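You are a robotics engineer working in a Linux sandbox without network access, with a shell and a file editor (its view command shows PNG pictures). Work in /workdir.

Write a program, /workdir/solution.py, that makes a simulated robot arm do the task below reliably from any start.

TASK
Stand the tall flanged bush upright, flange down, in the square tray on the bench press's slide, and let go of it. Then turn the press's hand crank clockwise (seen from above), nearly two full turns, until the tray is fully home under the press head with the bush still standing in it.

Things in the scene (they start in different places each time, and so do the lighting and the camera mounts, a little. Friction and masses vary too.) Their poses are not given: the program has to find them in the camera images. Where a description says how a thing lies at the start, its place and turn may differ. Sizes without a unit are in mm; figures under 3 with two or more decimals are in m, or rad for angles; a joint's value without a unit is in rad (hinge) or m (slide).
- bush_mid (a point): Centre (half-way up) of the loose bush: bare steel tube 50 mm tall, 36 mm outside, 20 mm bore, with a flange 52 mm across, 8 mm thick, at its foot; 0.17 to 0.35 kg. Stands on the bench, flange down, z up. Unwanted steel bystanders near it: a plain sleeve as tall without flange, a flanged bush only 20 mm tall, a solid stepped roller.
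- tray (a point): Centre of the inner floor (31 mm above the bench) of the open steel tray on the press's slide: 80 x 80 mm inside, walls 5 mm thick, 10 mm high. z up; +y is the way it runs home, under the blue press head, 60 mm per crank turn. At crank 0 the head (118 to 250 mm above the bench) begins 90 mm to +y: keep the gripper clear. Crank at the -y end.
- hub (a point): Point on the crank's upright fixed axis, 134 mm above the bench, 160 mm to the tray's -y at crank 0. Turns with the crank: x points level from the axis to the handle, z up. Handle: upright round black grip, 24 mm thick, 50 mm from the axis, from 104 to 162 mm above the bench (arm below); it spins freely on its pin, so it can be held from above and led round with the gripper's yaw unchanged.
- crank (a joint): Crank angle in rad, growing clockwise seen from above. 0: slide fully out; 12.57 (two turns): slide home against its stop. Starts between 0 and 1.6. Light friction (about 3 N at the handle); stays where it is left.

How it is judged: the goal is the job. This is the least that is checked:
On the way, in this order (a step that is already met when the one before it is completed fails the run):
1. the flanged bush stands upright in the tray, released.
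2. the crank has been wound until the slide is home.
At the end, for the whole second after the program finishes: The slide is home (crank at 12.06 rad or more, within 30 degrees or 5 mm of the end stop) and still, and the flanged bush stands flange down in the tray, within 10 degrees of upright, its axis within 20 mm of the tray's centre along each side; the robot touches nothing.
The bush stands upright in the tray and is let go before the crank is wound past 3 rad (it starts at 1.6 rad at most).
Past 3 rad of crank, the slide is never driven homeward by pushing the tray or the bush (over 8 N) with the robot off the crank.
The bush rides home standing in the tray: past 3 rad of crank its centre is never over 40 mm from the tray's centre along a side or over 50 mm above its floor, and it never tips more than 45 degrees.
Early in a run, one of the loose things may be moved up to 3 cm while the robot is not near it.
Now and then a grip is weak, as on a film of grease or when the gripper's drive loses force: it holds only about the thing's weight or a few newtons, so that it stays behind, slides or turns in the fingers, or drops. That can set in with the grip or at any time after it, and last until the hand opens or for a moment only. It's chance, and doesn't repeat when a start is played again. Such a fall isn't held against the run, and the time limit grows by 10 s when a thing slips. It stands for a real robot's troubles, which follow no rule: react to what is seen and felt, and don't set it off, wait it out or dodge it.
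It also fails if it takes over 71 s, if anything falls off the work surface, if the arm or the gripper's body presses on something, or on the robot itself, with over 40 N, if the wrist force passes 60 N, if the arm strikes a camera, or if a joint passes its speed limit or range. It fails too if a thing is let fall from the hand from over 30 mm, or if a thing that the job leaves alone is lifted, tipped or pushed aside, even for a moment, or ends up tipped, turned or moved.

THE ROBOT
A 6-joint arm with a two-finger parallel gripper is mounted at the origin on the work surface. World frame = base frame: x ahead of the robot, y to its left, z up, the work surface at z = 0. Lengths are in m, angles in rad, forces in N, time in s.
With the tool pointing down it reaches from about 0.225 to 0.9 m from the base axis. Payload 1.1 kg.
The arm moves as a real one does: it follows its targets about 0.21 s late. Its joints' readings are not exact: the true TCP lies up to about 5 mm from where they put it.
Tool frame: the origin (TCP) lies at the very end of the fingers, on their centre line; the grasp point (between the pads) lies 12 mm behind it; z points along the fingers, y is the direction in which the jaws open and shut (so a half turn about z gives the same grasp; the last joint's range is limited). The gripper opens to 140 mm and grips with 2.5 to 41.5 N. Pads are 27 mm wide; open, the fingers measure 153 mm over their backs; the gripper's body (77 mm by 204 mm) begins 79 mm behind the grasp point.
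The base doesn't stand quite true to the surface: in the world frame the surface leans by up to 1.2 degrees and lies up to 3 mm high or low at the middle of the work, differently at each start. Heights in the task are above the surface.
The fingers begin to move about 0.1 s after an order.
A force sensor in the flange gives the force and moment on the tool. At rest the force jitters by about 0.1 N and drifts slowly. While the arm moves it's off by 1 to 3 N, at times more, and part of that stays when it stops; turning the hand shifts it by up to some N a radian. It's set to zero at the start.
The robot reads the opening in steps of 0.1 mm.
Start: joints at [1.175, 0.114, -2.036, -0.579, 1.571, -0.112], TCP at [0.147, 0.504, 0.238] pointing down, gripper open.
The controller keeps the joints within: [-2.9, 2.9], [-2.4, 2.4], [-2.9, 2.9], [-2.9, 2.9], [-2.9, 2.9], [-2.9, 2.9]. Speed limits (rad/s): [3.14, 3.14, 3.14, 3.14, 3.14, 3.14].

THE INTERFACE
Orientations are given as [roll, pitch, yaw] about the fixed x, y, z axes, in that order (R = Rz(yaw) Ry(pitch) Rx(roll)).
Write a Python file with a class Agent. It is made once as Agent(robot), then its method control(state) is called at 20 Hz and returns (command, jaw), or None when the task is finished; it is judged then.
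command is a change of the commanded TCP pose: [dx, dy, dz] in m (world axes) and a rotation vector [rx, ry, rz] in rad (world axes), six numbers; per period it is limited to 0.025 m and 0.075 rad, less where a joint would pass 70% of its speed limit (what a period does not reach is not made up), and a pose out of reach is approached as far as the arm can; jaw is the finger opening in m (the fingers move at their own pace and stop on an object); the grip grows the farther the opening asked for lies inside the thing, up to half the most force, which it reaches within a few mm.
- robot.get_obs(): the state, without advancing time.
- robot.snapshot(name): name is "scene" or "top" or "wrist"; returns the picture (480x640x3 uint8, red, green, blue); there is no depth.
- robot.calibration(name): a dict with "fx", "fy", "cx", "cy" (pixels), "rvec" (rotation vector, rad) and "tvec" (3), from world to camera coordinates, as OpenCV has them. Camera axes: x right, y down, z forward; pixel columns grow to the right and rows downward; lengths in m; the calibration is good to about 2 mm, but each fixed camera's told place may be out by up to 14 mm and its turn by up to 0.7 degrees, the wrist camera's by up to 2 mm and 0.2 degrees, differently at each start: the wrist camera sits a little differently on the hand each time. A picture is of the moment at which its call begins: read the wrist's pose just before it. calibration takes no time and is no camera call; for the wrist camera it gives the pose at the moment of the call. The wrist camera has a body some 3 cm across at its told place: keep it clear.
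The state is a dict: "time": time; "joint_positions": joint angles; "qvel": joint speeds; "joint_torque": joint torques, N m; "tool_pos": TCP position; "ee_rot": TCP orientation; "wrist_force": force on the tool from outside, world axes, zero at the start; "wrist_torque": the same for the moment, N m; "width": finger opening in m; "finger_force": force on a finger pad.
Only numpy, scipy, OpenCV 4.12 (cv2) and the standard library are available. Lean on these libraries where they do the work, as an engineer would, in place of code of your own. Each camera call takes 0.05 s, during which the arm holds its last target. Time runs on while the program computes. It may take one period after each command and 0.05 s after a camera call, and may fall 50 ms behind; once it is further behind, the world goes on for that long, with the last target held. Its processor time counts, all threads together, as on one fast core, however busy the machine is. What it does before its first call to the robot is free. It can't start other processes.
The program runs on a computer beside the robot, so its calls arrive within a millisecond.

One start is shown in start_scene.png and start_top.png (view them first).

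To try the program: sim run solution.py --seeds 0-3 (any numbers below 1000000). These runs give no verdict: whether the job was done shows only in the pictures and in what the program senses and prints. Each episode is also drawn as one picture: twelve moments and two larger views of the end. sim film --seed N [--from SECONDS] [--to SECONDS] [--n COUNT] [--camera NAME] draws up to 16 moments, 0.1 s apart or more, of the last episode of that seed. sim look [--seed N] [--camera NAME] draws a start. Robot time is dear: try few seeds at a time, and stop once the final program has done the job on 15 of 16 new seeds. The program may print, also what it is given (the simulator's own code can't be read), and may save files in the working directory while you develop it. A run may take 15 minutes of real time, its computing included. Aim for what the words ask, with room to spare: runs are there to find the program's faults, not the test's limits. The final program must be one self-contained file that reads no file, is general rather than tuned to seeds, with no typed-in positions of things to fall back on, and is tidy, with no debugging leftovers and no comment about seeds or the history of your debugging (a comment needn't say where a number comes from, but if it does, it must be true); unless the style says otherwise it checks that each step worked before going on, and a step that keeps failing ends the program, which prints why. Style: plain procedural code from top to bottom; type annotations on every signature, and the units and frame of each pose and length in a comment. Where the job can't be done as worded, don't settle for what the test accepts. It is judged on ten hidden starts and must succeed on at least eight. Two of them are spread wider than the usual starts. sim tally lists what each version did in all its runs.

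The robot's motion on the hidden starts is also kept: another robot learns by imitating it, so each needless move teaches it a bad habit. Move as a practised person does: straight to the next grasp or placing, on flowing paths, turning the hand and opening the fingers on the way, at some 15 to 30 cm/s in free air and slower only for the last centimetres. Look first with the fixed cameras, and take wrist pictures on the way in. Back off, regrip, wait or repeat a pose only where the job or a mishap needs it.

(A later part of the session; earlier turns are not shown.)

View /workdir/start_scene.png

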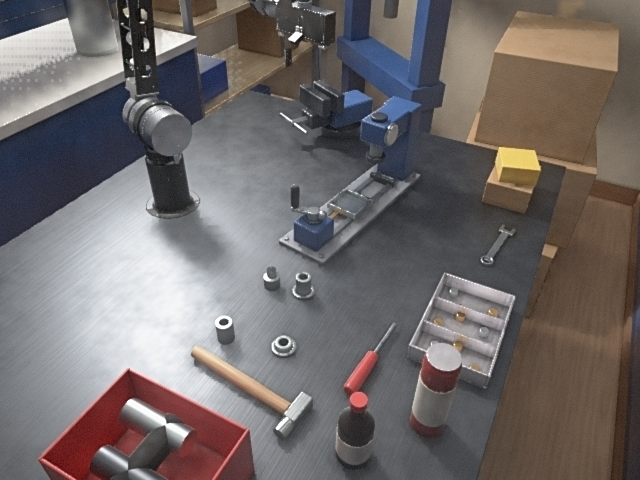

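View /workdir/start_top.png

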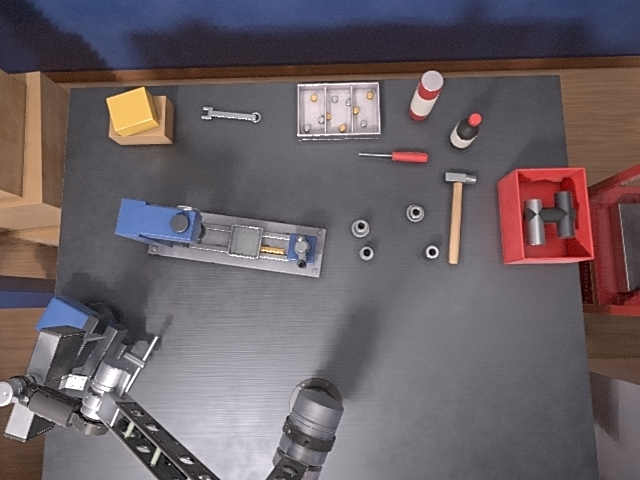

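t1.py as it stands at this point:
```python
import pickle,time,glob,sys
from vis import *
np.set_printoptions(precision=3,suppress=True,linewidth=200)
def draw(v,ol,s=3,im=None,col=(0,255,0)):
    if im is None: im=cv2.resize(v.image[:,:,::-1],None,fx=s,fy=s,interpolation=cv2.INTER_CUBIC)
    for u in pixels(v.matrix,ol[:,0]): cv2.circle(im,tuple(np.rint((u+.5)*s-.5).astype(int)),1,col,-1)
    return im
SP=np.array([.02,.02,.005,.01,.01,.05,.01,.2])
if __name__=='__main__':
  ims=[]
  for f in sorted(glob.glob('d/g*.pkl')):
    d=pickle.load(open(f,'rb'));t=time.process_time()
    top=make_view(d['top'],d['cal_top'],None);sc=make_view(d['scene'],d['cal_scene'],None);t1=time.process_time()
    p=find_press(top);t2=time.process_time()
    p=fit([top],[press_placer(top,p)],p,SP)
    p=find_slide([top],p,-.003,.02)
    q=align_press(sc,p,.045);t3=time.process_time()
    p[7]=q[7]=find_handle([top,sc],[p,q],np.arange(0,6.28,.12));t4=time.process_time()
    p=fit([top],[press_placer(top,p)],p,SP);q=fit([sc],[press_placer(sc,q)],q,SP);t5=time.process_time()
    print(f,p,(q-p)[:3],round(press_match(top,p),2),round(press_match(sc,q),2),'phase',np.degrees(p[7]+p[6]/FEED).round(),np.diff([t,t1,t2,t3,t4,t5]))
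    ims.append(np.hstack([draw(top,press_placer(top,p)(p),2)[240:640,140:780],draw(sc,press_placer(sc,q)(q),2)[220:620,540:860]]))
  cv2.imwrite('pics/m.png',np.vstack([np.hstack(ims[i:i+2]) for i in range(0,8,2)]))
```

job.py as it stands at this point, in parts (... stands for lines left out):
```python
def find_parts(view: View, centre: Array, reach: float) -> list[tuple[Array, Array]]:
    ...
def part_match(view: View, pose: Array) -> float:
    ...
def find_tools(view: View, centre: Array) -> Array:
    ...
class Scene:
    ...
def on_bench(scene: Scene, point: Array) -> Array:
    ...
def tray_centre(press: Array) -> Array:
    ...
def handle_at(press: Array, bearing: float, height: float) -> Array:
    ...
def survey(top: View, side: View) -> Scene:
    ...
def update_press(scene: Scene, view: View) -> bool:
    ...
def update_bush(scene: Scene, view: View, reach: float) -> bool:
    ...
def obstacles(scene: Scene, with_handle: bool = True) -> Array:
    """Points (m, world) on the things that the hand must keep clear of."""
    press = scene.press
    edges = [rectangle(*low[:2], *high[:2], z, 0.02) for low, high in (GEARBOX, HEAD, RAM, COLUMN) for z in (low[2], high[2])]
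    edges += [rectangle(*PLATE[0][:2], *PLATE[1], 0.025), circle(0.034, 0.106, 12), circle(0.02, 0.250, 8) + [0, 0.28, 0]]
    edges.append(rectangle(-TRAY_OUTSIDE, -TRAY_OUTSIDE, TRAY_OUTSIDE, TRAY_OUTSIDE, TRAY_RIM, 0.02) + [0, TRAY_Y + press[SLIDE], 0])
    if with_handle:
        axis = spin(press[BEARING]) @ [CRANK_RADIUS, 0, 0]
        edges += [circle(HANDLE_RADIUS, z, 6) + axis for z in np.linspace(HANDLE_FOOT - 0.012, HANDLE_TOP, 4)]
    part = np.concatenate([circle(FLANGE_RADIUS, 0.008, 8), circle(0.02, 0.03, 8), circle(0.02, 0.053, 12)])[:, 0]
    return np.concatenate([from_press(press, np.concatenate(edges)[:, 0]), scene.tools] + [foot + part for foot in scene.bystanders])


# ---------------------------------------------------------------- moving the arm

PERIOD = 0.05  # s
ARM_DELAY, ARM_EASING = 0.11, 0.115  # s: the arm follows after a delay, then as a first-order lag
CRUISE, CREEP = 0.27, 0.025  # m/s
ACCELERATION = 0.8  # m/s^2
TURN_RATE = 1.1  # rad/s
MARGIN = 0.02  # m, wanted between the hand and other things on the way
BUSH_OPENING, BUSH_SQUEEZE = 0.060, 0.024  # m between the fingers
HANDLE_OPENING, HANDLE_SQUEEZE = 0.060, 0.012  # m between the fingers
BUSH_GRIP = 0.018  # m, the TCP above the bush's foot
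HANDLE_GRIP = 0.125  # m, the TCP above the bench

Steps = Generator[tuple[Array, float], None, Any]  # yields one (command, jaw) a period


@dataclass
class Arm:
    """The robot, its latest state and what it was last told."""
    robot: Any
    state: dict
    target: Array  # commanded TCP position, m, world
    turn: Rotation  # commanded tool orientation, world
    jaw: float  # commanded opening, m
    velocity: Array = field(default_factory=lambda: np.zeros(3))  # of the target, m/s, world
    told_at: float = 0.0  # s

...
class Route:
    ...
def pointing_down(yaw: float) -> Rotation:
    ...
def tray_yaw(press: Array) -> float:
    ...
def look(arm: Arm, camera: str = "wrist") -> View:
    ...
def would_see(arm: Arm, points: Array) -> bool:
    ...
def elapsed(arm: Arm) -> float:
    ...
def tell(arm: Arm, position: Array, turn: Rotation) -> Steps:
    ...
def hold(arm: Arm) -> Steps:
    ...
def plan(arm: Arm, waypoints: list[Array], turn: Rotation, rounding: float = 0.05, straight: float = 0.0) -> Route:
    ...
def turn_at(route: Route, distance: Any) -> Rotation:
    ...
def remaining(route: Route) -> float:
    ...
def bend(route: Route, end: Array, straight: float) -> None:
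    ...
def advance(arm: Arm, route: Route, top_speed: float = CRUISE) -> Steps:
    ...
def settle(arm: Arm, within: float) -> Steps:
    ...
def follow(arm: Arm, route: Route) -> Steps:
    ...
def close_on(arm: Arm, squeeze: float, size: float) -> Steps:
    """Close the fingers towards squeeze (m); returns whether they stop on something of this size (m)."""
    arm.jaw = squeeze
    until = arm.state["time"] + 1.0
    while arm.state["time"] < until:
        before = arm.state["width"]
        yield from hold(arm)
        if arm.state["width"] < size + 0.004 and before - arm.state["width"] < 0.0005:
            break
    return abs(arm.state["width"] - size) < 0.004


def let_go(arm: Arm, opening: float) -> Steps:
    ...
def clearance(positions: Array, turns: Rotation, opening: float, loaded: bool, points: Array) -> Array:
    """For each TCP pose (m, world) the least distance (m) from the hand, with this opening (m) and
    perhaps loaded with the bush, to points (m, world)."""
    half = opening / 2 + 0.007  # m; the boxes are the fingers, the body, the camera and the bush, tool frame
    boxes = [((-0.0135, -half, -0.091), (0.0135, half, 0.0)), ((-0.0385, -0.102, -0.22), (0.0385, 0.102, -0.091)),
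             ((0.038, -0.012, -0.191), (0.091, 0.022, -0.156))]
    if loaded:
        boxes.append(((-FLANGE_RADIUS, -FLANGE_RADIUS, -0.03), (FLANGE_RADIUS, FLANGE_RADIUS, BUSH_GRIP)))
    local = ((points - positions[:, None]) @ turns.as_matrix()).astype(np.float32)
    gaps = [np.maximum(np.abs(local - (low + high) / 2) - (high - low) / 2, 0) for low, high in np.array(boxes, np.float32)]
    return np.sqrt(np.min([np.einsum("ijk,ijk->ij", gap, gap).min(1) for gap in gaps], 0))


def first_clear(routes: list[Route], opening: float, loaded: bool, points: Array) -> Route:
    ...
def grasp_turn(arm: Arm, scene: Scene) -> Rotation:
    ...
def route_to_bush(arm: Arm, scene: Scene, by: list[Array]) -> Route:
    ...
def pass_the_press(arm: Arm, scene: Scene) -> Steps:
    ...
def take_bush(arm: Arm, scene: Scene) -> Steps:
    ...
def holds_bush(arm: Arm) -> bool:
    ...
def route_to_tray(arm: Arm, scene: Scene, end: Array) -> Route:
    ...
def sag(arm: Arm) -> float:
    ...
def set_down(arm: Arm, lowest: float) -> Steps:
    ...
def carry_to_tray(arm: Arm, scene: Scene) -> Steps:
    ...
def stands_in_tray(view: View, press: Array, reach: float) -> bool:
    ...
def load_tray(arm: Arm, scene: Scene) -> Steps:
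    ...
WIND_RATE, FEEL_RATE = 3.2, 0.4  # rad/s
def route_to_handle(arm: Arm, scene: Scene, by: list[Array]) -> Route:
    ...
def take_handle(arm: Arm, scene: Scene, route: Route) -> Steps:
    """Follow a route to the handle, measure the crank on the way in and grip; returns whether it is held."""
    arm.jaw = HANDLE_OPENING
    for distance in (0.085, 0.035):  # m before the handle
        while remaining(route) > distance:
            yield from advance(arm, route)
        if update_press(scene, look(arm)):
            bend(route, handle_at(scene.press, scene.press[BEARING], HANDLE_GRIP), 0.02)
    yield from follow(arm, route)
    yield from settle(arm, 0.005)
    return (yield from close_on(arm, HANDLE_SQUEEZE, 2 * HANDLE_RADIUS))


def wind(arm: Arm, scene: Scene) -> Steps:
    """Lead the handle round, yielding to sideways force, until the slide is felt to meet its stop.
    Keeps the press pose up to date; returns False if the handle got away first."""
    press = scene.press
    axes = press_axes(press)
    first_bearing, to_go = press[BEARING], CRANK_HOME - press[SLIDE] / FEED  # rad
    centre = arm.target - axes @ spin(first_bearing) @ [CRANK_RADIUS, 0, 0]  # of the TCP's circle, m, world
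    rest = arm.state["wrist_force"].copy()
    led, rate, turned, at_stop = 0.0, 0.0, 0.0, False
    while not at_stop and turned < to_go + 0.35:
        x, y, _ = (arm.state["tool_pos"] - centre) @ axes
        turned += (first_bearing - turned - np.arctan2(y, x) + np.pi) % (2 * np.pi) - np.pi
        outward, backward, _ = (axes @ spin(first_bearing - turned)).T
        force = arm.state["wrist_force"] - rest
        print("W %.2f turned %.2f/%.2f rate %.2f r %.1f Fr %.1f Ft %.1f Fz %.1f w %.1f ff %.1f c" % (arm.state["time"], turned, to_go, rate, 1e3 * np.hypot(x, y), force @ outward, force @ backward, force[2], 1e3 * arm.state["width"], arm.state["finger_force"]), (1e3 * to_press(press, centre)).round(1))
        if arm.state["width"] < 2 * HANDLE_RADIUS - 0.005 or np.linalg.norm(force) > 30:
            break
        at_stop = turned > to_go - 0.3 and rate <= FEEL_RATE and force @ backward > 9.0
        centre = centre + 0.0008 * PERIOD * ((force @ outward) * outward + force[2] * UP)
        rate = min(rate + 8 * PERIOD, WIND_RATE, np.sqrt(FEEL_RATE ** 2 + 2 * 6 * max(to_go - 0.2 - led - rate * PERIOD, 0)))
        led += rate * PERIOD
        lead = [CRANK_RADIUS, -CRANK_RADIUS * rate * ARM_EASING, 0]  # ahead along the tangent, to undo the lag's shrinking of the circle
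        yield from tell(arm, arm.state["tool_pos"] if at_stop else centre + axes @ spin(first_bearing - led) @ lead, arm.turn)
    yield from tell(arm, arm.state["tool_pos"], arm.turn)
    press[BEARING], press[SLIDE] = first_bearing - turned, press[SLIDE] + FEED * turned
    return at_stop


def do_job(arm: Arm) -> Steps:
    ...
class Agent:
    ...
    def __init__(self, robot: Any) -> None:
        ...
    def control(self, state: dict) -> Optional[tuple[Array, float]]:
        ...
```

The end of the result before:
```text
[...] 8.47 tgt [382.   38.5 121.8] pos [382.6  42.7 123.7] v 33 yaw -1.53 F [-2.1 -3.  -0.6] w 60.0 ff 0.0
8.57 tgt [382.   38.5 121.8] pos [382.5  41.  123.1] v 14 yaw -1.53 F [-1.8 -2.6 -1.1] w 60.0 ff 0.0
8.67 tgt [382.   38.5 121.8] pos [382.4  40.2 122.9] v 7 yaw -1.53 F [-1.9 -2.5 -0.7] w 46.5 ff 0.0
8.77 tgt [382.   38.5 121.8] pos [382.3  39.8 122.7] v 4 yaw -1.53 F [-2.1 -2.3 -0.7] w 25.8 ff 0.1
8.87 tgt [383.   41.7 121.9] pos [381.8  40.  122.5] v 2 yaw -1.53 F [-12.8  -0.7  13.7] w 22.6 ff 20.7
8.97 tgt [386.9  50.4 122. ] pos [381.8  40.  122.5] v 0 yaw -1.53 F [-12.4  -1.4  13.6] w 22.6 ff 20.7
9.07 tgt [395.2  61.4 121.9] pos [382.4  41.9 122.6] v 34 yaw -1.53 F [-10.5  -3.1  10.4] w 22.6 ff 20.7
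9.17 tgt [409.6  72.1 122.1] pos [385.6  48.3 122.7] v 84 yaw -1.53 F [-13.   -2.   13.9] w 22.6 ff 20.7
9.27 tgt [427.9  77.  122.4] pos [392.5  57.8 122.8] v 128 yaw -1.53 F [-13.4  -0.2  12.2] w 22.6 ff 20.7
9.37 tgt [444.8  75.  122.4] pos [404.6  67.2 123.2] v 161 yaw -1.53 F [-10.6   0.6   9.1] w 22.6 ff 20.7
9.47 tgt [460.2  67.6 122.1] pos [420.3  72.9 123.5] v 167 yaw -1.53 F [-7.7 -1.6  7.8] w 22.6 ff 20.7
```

```bash
cd /workdir; cat > t5.py <<'E'
from t1 import *
P,L=pickle.load(open(sorted(glob.glob('d/r_*'))[-1],'rb'))
ims=[]
top=make_view(P[0][3],P[0][2],None);sc=make_view(P[1][3],P[1][2],None)
p=find_press(top);p=fit([top],[press_placer(top,p)],p,SP);q=align_press(sc,p,.04);true=np.array([.4305,.0244,-.002])
for i,off in((-3,p[:3]-true),(-2,q[:3]-true)):
    v=make_view(P[i][3],P[i][2],None);st=P[i][1];R=Rotation.from_euler('xyz',st['ee_rot'])
    o=np.concatenate([rectangle(-.0385,-.102,.0385,.102,z,.004) for z in(-.091,-.16)]+[rectangle(-.0135,-.0365,.0135,.0365,0,.003),circle(.015,-.1735)+[.074,.005,0]])
    o=o@R.as_matrix().T+st['tool_pos']+off*[1,1,0]
    im=draw(v,o,6);c=(pixels(v.matrix,R.apply([0,0,-.12])+st['tool_pos'])*6).astype(int)
    ims.append(im[max(c[1]-480,0):][:960,c[0]-480:c[0]+480])
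cv2.imwrite('pics/m.png',np.hstack(ims))
E
python3 t5.py
```

View /workdir/pics/m.png

View /workdir/pics/film_15_3.png

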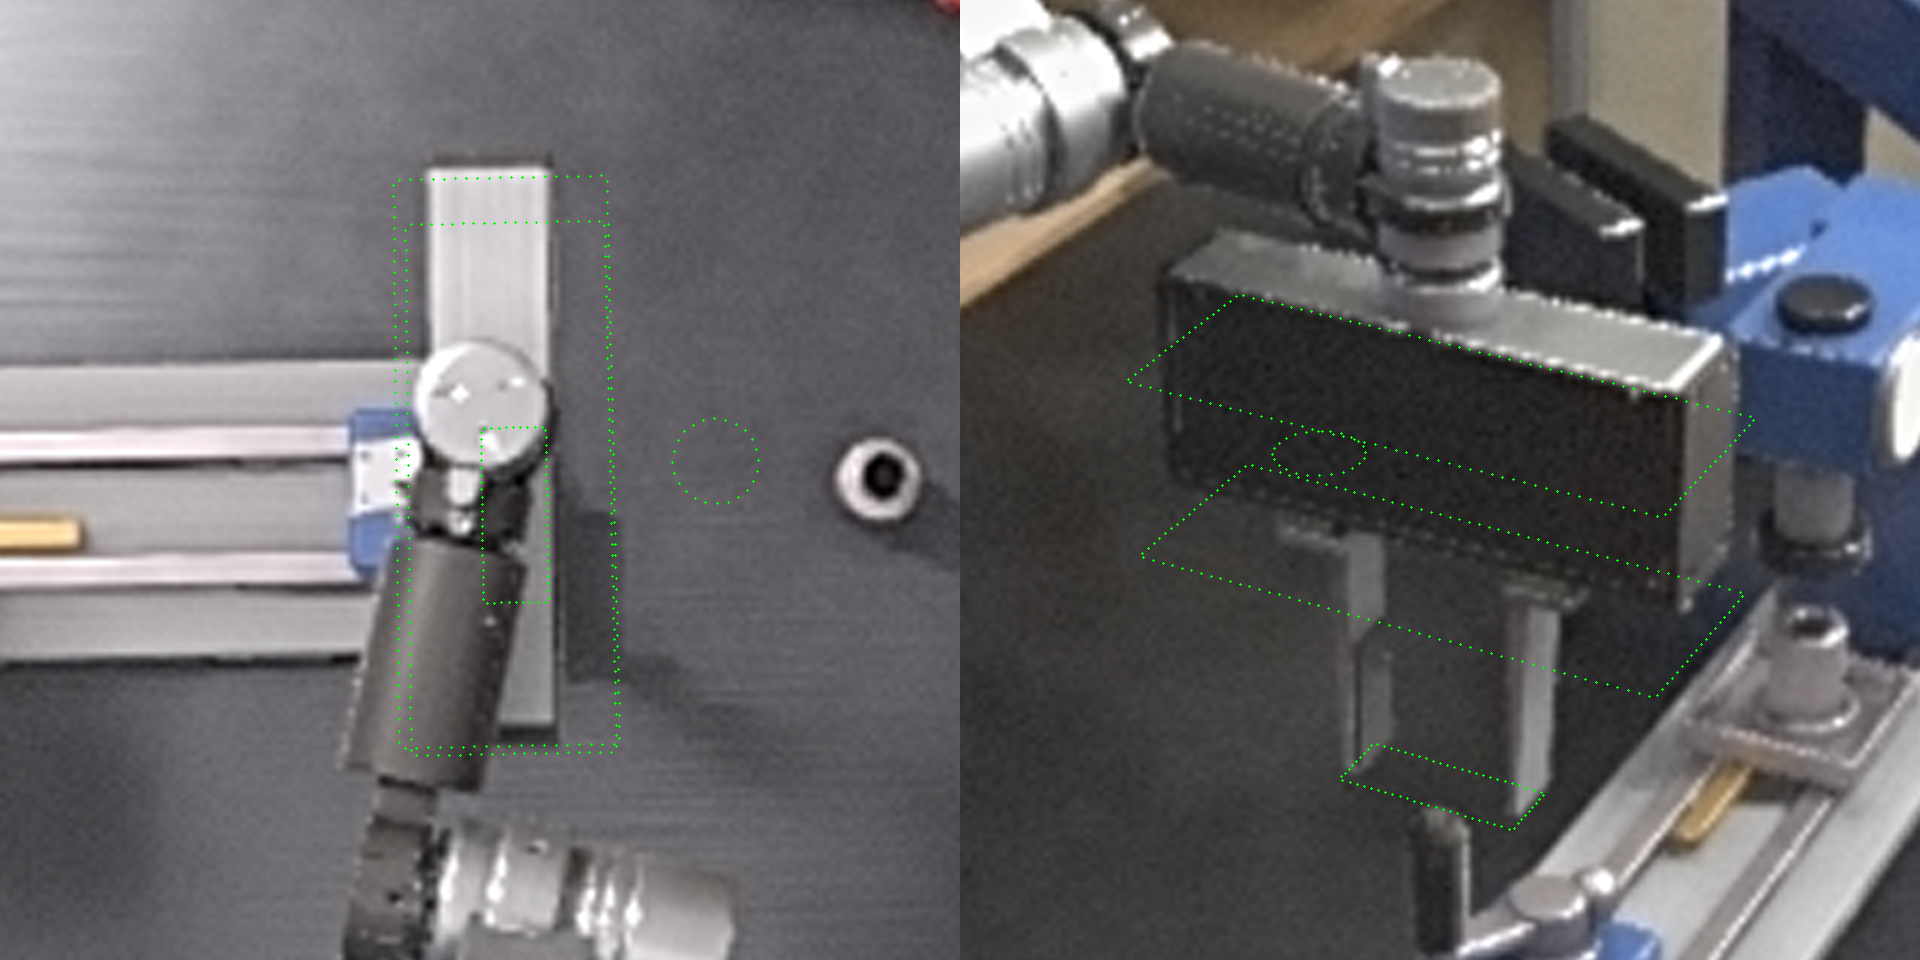

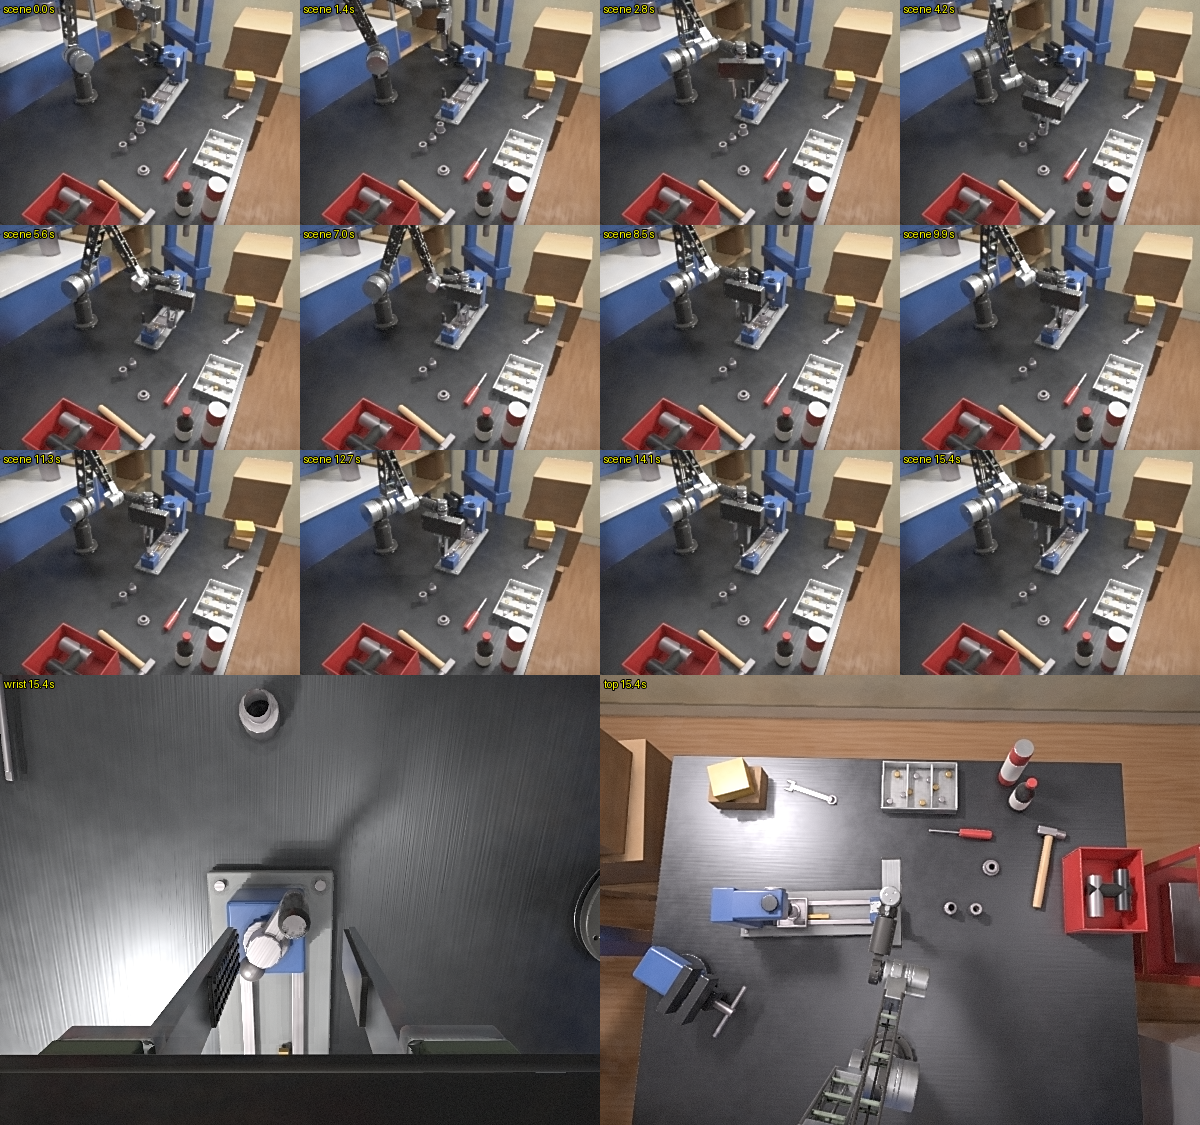

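```bash
cd /workdir; python3 - <<'E'
s=open('job.py').read()
s=s.replace("""the boxes are the fingers, the body, the camera and the bush, tool frame
    boxes = [((-0.0135, -half, -0.091), (0.0135, half, 0.0)), ((-0.0385, -0.102, -0.22), (0.0385, 0.102, -0.091)),
             ((0.038, -0.012, -0.191), (0.091, 0.022, -0.156))]""","""the boxes are the fingers, the body, its bracket, the camera and the bush, tool frame
    boxes = [((-0.0135, -half, -0.091), (0.0135, half, 0.0)), ((-0.032, -0.102, -0.19), (0.032, 0.102, -0.091)),
             ((-0.058, -0.03, -0.22), (0.03, 0.03, -0.091)), ((0.03, -0.012, -0.191), (0.091, 0.022, -0.156))]""")
s=s.replace("""    yield from settle(arm, 0.005)
    return (yield from close_on(arm, HANDLE_SQUEEZE""","""    yield from settle(arm, 0.005)
    return (yield from close_on(arm, HANDLE_SQUEEZE""")
s=s.replace("""    arm.jaw = squeeze
    until = arm.state["time"] + 1.0
    while arm.state["time"] < until:
        before = arm.state["width"]
        yield from hold(arm)
""","""    arm.jaw = squeeze
    until = arm.state["time"] + 1.0
    free_forces = [arm.state["wrist_force"]]
    while arm.state["time"] < until:
        before = arm.state["width"]
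        yield from hold(arm)
        if arm.state["width"] > size + 0.02:
            free_forces.append(arm.state["wrist_force"])
""").replace("""            break
    return abs(arm""","""            break
    arm.free_force = np.median(free_forces, 0)
    return abs(arm""").replace("""    told_at: float = 0.0  # s
""","""    free_force: Array = field(default_factory=lambda: np.zeros(3))  # the sensor's reading just before the last grip, N, world
    told_at: float = 0.0  # s
""")
s=s.replace('''    rest = arm.state["wrist_force"].copy()\n''','').replace('- rest','- arm.free_force')
s=s.replace("centre = arm.target - axes","centre = arm.state['tool_pos'] - axes")
s=s.replace("centre + 0.0008 * PERIOD * ((force @ outward) * outward + force[2] * UP)","centre + 0.0004 * PERIOD * (force - 3.0 * backward)")
s=s.replace('''        print("W %.2f''','''        if round(arm.state["time"]*20)%2==0 or turned>to_go-.3: print("W %.2f''').replace("round(1))\n","round(1).tolist())\n")
open('job.py','w').write(s)
E
cat vis.py job.py devtail.py > dev.py; sim run dev.py --seeds 3,5
```

```text
seed 3: ran (13.25 s, 0.05 s of it while the program computed)
  peaks (forces smoothed over 0.04 s; joint_speed as a share of its limit): {'wrist_N': 37.41, 'joint_speed': 0.28}
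  printed:
    sag [ 0.    -0.003  0.002] 0.46263355
    in tray [0.003 0.    0.   ] 0.4682363
    press [ 4.3170e-01  2.4300e-02 -2.3000e-03  2.5000e-03 -1.5600e-02  4.1700e-02
      1.0400e-02  2.8042e+00] 223.14245358805584
    W 8.90 turned -0.00/11.48 rate 0.40 r 49.8 Fr 10.5 Ft 0.8 Fz 14.6 w 22.6 ff 20.7 c [-0.3, 1.5, 126.0]
    W 9.00 turned 0.01/11.48 rate 1.20 r 49.5 Fr 3.8 Ft 3.1 Fz 6.9 w 22.6 ff 20.7 c [-0.7, 1.7, 126.6]
    W 9.10 turned 0.10/11.48 rate 2.00 r 49.5 Fr -5.7 Ft 3.9 Fz -7.3 w 22.6 ff 20.8 c [-0.7, 1.7, 126.7]
    W 9.20 turned 0.28/11.48 rate 2.80 r 49.4 Fr -4.3 Ft 4.9 Fz -6.1 w 22.6 ff 20.8 c [-0.5, 1.6, 126.4]
    W 9.30 turned 0.55/11.48 rate 3.20 r 49.1 Fr -1.3 Ft 5.5 Fz -0.4 w 22.6 ff 20.7 c [-0.5, 1.4, 126.2]
    W 9.40 turned 0.88/11.48 rate 3.20 r 48.8 Fr -1.5 Ft 5.1 Fz 1.3 w 22.6 ff 20.7 c [-0.5, 1.3, 126.2]
    W 9.50 turned 1.22/11.48 rate 3.20 r 48.7 Fr -3.9 Ft 3.9 Fz 3.6 w 22.6 ff 20.7 c [-0.6, 1.2, 126.2]
    W 9.60 turned 1.54/11.48 rate 3.20 r 49.0 Fr -6.8 Ft 4.6 Fz 5.4 w 22.6 ff 20.7 c [-0.7, 1.1, 126.4]
    W 9.70 turned 1.86/11.48 rate 3.20 r 49.4 Fr -7.1 Ft 4.3 Fz 6.3 w 22.6 ff 20.7 c [-0.8, 0.8, 126.6]
    W 9.80 turned 2.16/11.48 rate 3.20 r 49.9 Fr -4.7 Ft 4.7 Fz 5.3 w 22.6 ff 20.7 c [-1.0, 0.7, 126.9]
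    W 9.90 turned 2.46/11.48 rate 3.20 r 50.1 Fr 0.7 Ft 4.1 Fz -0.6 w 22.6 ff 20.7 c [-1.2, 0.6, 127.0]
    W 10.00 turned 2.76/11.48 rate 3.20 r 49.9 Fr 10.2 Ft 5.0 Fz -11.6 w 22.8 ff 20.8 c [-1.1, 0.7, 126.9]
    W 10.10 turned 3.10/11.48 rate 3.20 r 49.8 Fr 9.1 Ft 5.7 Fz -10.9 w 22.8 ff 20.8 c [-0.7, 0.8, 126.4]
    W 10.20 turned 3.44/11.48 rate 3.20 r 49.6 Fr 8.2 Ft 4.8 Fz -10.7 w 22.8 ff 20.8 c [-0.3, 0.7, 126.0]
    W 10.30 turned 3.77/11.48 rate 3.20 r 49.6 Fr 7.0 Ft 4.1 Fz -8.2 w 22.8 ff 20.8 c [-0.0, 0.6, 125.5]
    W 10.40 turned 4.10/11.48 rate 3.20 r 49.6 Fr 5.0 Ft 5.1 Fz -7.5 w 22.6 ff 20.8 c [0.2, 0.4, 125.2]
    W 10.50 turned 4.42/11.48 rate 3.20 r 49.7 Fr 5.7 Ft 4.1 Fz -4.5 w 22.6 ff 20.8 c [0.3, 0.2, 124.9]
    W 10.60 turned 4.74/11.48 rate 3.20 r 49.9 Fr 5.4 Ft 5.0 Fz -3.6 w 22.6 ff 20.7 c [0.3, -0.1, 124.7]
    W 10.70 turned 5.05/11.48 rate 3.20 r 50.0 Fr 6.3 Ft 5.5 Fz -0.6 w 22.6 ff 20.7 c [0.3, -0.3, 124.6]
    W 10.80 turned 5.36/11.48 rate 3.20 r 50.1 Fr 11.0 Ft 4.8 Fz 6.7 w 22.6 ff 20.7 c [0.1, -0.6, 124.6]
    W 10.90 turned 5.67/11.48 rate 3.20 r 49.8 Fr 19.8 Ft 5.9 Fz 19.8 w 22.8 ff 20.6 c [-0.3, -0.9, 125.0]
    False 186.59735565638894
    /workdir/d/r_1799222184_315.pkl
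seed 5: ran (16.3 s)
  peaks (forces smoothed over 0.04 s; joint_speed as a share of its limit): {'wrist_N': 26.14, 'joint_speed': 0.2}
  printed:
    sag [-0.001 -0.002 -0.001] 0.5247189
    in tray [ 0.001 -0.001  0.   ] 0.45750076
    press [ 5.3300e-01 -4.6700e-02 -2.3000e-03  1.2800e-02  7.1000e-03 -1.0740e-01
      1.0600e-02  2.8256e+00] 225.49057608429254
    W 9.30 turned -0.00/11.46 rate 0.40 r 50.0 Fr 2.4 Ft -1.1 Fz 3.8 w 22.6 ff 20.7 c [0.2, 1.4, 125.9]
    W 9.40 turned -0.00/11.46 rate 1.20 r 49.9 Fr 1.8 Ft 2.9 Fz 2.6 w 22.6 ff 20.7 c [0.2, 1.6, 126.1]
    W 9.50 turned 0.10/11.46 rate 2.00 r 49.8 Fr 1.3 Ft 4.7 Fz 1.4 w 22.6 ff 20.7 c [0.1, 1.6, 126.2]
    W 9.60 turned 0.30/11.46 rate 2.80 r 49.7 Fr 1.3 Ft 5.2 Fz 2.0 w 22.6 ff 20.7 c [0.0, 1.6, 126.2]
    W 9.70 turned 0.58/11.46 rate 3.20 r 49.6 Fr 1.3 Ft 4.4 Fz 1.1 w 22.6 ff 20.7 c [-0.1, 1.5, 126.3]
    W 9.80 turned 0.91/11.46 rate 3.20 r 49.7 Fr -1.7 Ft 4.9 Fz 0.4 w 22.6 ff 20.7 c [-0.1, 1.5, 126.3]
    W 9.90 turned 1.24/11.46 rate 3.20 r 49.9 Fr -2.4 Ft 4.8 Fz 1.8 w 22.6 ff 20.7 c [-0.2, 1.4, 126.4]
    W 10.00 turned 1.55/11.46 rate 3.20 r 50.3 Fr -6.9 Ft 4.8 Fz 3.9 w 22.6 ff 20.7 c [-0.3, 1.3, 126.4]
    W 10.10 turned 1.86/11.46 rate 3.20 r 50.8 Fr -6.9 Ft 4.9 Fz 5.4 w 22.6 ff 20.7 c [-0.5, 1.0, 126.6]
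    W 10.20 turned 2.16/11.46 rate 3.20 r 51.2 Fr -5.9 Ft 4.8 Fz 5.0 w 22.6 ff 20.7 c [-0.7, 0.8, 126.8]
    W 10.30 turned 2.44/11.46 rate 3.20 r 51.3 Fr -1.7 Ft 4.5 Fz 0.1 w 22.6 ff 20.7 c [-0.9, 0.8, 127.0]
    W 10.40 turned 2.74/11.46 rate 3.20 r 50.9 Fr 9.6 Ft 5.1 Fz -9.9 w 22.6 ff 20.8 c [-0.9, 0.8, 126.9]
    W 10.50 turned 3.08/11.46 rate 3.20 r 50.4 Fr 7.4 Ft 5.7 Fz -8.6 w 22.6 ff 20.8 c [-0.5, 0.9, 126.5]
    W 10.60 turned 3.42/11.46 rate 3.20 r 49.9 Fr 6.8 Ft 4.9 Fz -8.8 w 22.6 ff 20.8 c [-0.2, 0.9, 126.1]
    W 10.70 turned 3.76/11.46 rate 3.20 r 49.4 Fr 5.1 Ft 4.2 Fz -7.2 w 22.6 ff 20.7 c [0.0, 0.8, 125.8]
    W 10.80 turned 4.08/11.46 rate 3.20 r 49.1 Fr 3.5 Ft 5.5 Fz -6.3 w 22.6 ff 20.7 c [0.2, 0.7, 125.5]
    W 10.90 turned 4.41/11.46 rate 3.20 r 49.0 Fr 3.3 Ft 3.9 Fz -5.4 w 22.6 ff 20.7 c [0.3, 0.6, 125.3]
    W 11.00 turned 4.73/11.46 rate 3.20 r 49.0 Fr 1.0 Ft 4.8 Fz -5.2 w 22.6 ff 20.7 c [0.4, 0.5, 125.1]
    W 11.10 turned 5.05/11.46 rate 3.20 r 49.1 Fr 1.7 Ft 4.6 Fz -4.0 w 22.6 ff 20.7 c [0.4, 0.4, 124.9]
    W 11.20 turned 5.36/11.46 rate 3.20 r 49.3 Fr 5.1 Ft 5.1 Fz 0.5 w 22.6 ff 20.7 c [0.4, 0.3, 124.8]
    W 11.30 turned 5.67/11.46 rate 3.20 r 49.3 Fr 12.4 Ft 4.1 Fz 8.6 w 22.6 ff 20.7 c [0.2, 0.1, 124.9]
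    W 11.40 turned 6.00/11.46 rate 3.20 r 49.1 Fr 20.9 Ft 5.8 Fz 18.7 w 22.8 ff 20.8 c [-0.4, -0.1, 125.3]
    W 11.50 turned 6.36/11.46 rate 3.20 r 49.2 Fr 9.5 Ft 5.2 Fz 6.9 w 22.6 ff 20.7 c [-1.1, -0.1, 125.9]
    W 11.60 turned 6.69/11.46 rate 3.20 r 49.5 Fr 6.0 Ft 4.4 Fz 4.1 w 22.6 ff 20.7 c [-1.4, -0.0, 126.2]
    W 11.70 turned 7.01/11.46 rate 3.20 r 50.0 Fr 3.9 Ft 4.7 Fz 2.7 w 22.6 ff 20.7 c [-1.6, 0.1, 126.4]
    W 11.80 turned 7.32/11.46 rate 3.20 r 50.5 Fr 2.2 Ft 5.7 Fz 1.3 w 22.6 ff 20.7 c [-1.7, 0.1, 126.4]
    W 11.90 turned 7.63/11.46 rate 3.20 r 51.1 Fr 0.5 Ft 4.4 Fz 0.6 w 22.6 ff 20.7 c [-1.8, 0.2, 126.5]
    W 12.00 turned 7.94/11.46 rate 3.20 r 51.7 Fr -0.3 Ft 4.2 Fz 1.1 w 22.6 ff 20.7 c [-1.9, 0.2, 126.5]
    W 12.10 turned 8.23/11.46 rate 3.20 r 52.1 Fr 1.7 Ft 4.8 Fz 0.5 w 22.6 ff 20.7 c [-1.9, 0.2, 126.5]
    W 12.20 turned 8.53/11.46 rate 3.20 r 52.1 Fr 6.4 Ft 4.6 Fz -3.9 w 22.6 ff 20.7 c [-1.9, 0.4, 126.5]
    W 12.30 turned 8.84/11.46 rate 3.20 r 51.7 Fr 10.5 Ft 6.0 Fz -10.4 w 22.6 ff 20.8 c [-1.7, 0.6, 126.3]
    W 12.40 turned 9.17/11.46 rate 3.20 r 51.0 Fr 13.6 Ft 4.9 Fz -13.0 w 22.6 ff 20.8 c [-1.2, 0.8, 125.9]
    W 12.50 turned 9.51/11.46 rate 3.20 r 50.6 Fr 5.5 Ft 4.8 Fz -5.8 w 22.6 ff 20.7 c [-0.8, 0.8, 125.4]
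    W 12.60 turned 9.83/11.46 rate 3.20 r 50.1 Fr 2.9 Ft 4.9 Fz -4.1 w 22.6 ff 20.7 c [-0.6, 0.7, 125.2]
    W 12.70 turned 10.16/11.46 rate 3.08 r 49.6 Fr 1.3 Ft 4.9 Fz -4.5 w 22.6 ff 20.7 c [-0.5, 0.7, 125.0]
    W 12.80 turned 10.47/11.46 rate 2.49 r 49.3 Fr 1.0 Ft 4.6 Fz -3.7 w 22.6 ff 20.7 c [-0.4, 0.7, 124.8]
    W 12.90 turned 10.74/11.46 rate 1.93 r 49.1 Fr -0.1 Ft 3.8 Fz -5.0 w 22.6 ff 20.7 c [-0.3, 0.7, 124.7]
    W 13.00 turned 10.95/11.46 rate 1.38 r 49.1 Fr -1.7 Ft 3.0 Fz -4.1 w 22.6 ff 20.7 c [-0.3, 0.7, 124.5]
    W 13.10 turned 11.10/11.46 rate 0.86 r 49.2 Fr -3.6 Ft 2.7 Fz -3.9 w 22.6 ff 20.7 c [-0.2, 0.8, 124.3]
    W 13.15 turned 11.16/11.46 rate 0.61 r 49.3 Fr -2.7 Ft 2.7 Fz -3.3 w 22.6 ff 20.7 c [-0.2, 0.8, 124.3]
    W 13.20 turned 11.20/11.46 rate 0.40 r 49.3 Fr -3.4 Ft 2.9 Fz -3.2 w 22.6 ff 20.7 c [-0.2, 0.9, 124.2]
    W 13.25 turned 11.23/11.46 rate 0.40 r 49.4 Fr -2.7 Ft 2.9 Fz -1.9 w 22.6 ff 20.7 c [-0.2, 1.0, 124.1]
    W 13.30 turned 11.24/11.46 rate 0.40 r 49.4 Fr -2.3 Ft 3.1 Fz -1.2 w 22.6 ff 20.7 c [-0.1, 1.0, 124.1]
    W 13.35 turned 11.26/11.46 rate 0.40 r 49.5 Fr -2.0 Ft 3.2 Fz -0.5 w 22.6 ff 20.7 c [-0.1, 1.0, 124.1]
    W 13.40 turned 11.28/11.46 rate 0.40 r 49.5 Fr -1.4 Ft 3.0 Fz 0.2 w 22.6 ff 20.7 c [-0.1, 1.1, 124.1]
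    W 13.45 turned 11.29/11.46 rate 0.40 r 49.5 Fr -1.0 Ft 3.2 Fz 0.7 w 22.6 ff 20.7 c [-0.1, 1.1, 124.1]
    W 13.50 turned 11.31/11.46 rate 0.40 r 49.5 Fr -0.6 Ft 3.1 Fz 1.3 w 22.6 ff 20.7 c [-0.0, 1.1, 124.1]
    W 13.55 turned 11.33/11.46 rate 0.40 r 49.6 Fr -0.2 Ft 2.8 Fz 2.0 w 22.6 ff 20.7 c [-0.0, 1.1, 124.1]
    W 13.60 turned 11.35/11.46 rate 0.40 r 49.5 Fr -0.3 Ft 2.7 Fz 2.7 w 22.6 ff 20.7 c [-0.0, 1.1, 124.2]
    W 13.65 turned 11.38/11.46 rate 0.40 r 49.6 Fr 0.3 Ft 3.2 Fz 3.2 w 22.6 ff 20.7 c [-0.0, 1.1, 124.2]
    W 13.70 turned 11.40/11.46 rate 0.40 r 49.5 Fr 0.5 Ft 3.0 Fz 3.2 w 22.6 ff 20.7 c [-0.0, 1.1, 124.3]
    W 13.75 turned 11.42/11.46 rate 0.40 r 49.5 Fr 0.8 Ft 3.7 Fz 4.0 w 22.6 ff 20.7 c [-0.0, 1.1, 124.3]
    W 13.80 turned 11.44/11.46 rate 0.40 r 49.5 Fr 0.6 Ft 3.1 Fz 4.2 w 22.6 ff 20.7 c [-0.0, 1.1, 124.4]
    W 13.85 turned 11.46/11.46 rate 0.40 r 49.5 Fr 1.0 Ft 3.3 Fz 4.8 w 22.6 ff 20.7 c [-0.1, 1.1, 124.5]
    W 13.90 turned 11.48/11.46 rate 0.40 r 49.5 Fr 0.8 Ft 3.2 Fz 5.0 w 22.6 ff 20.7 c [-0.1, 1.1, 124.6]
    W 13.95 turned 11.49/11.46 rate 0.40 r 49.5 Fr -2.1 Ft 11.5 Fz -4.1 w 22.6 ff 20.7 c [-0.1, 1.1, 124.7]
    True 223.3262816401384
    /workdir/d/r_1799222187_473.pkl
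seed 3 drawn, picture: /workdir/pics/film_17_3.png
seed 5 drawn, picture: /workdir/pics/film_17_5.png
2 run
```

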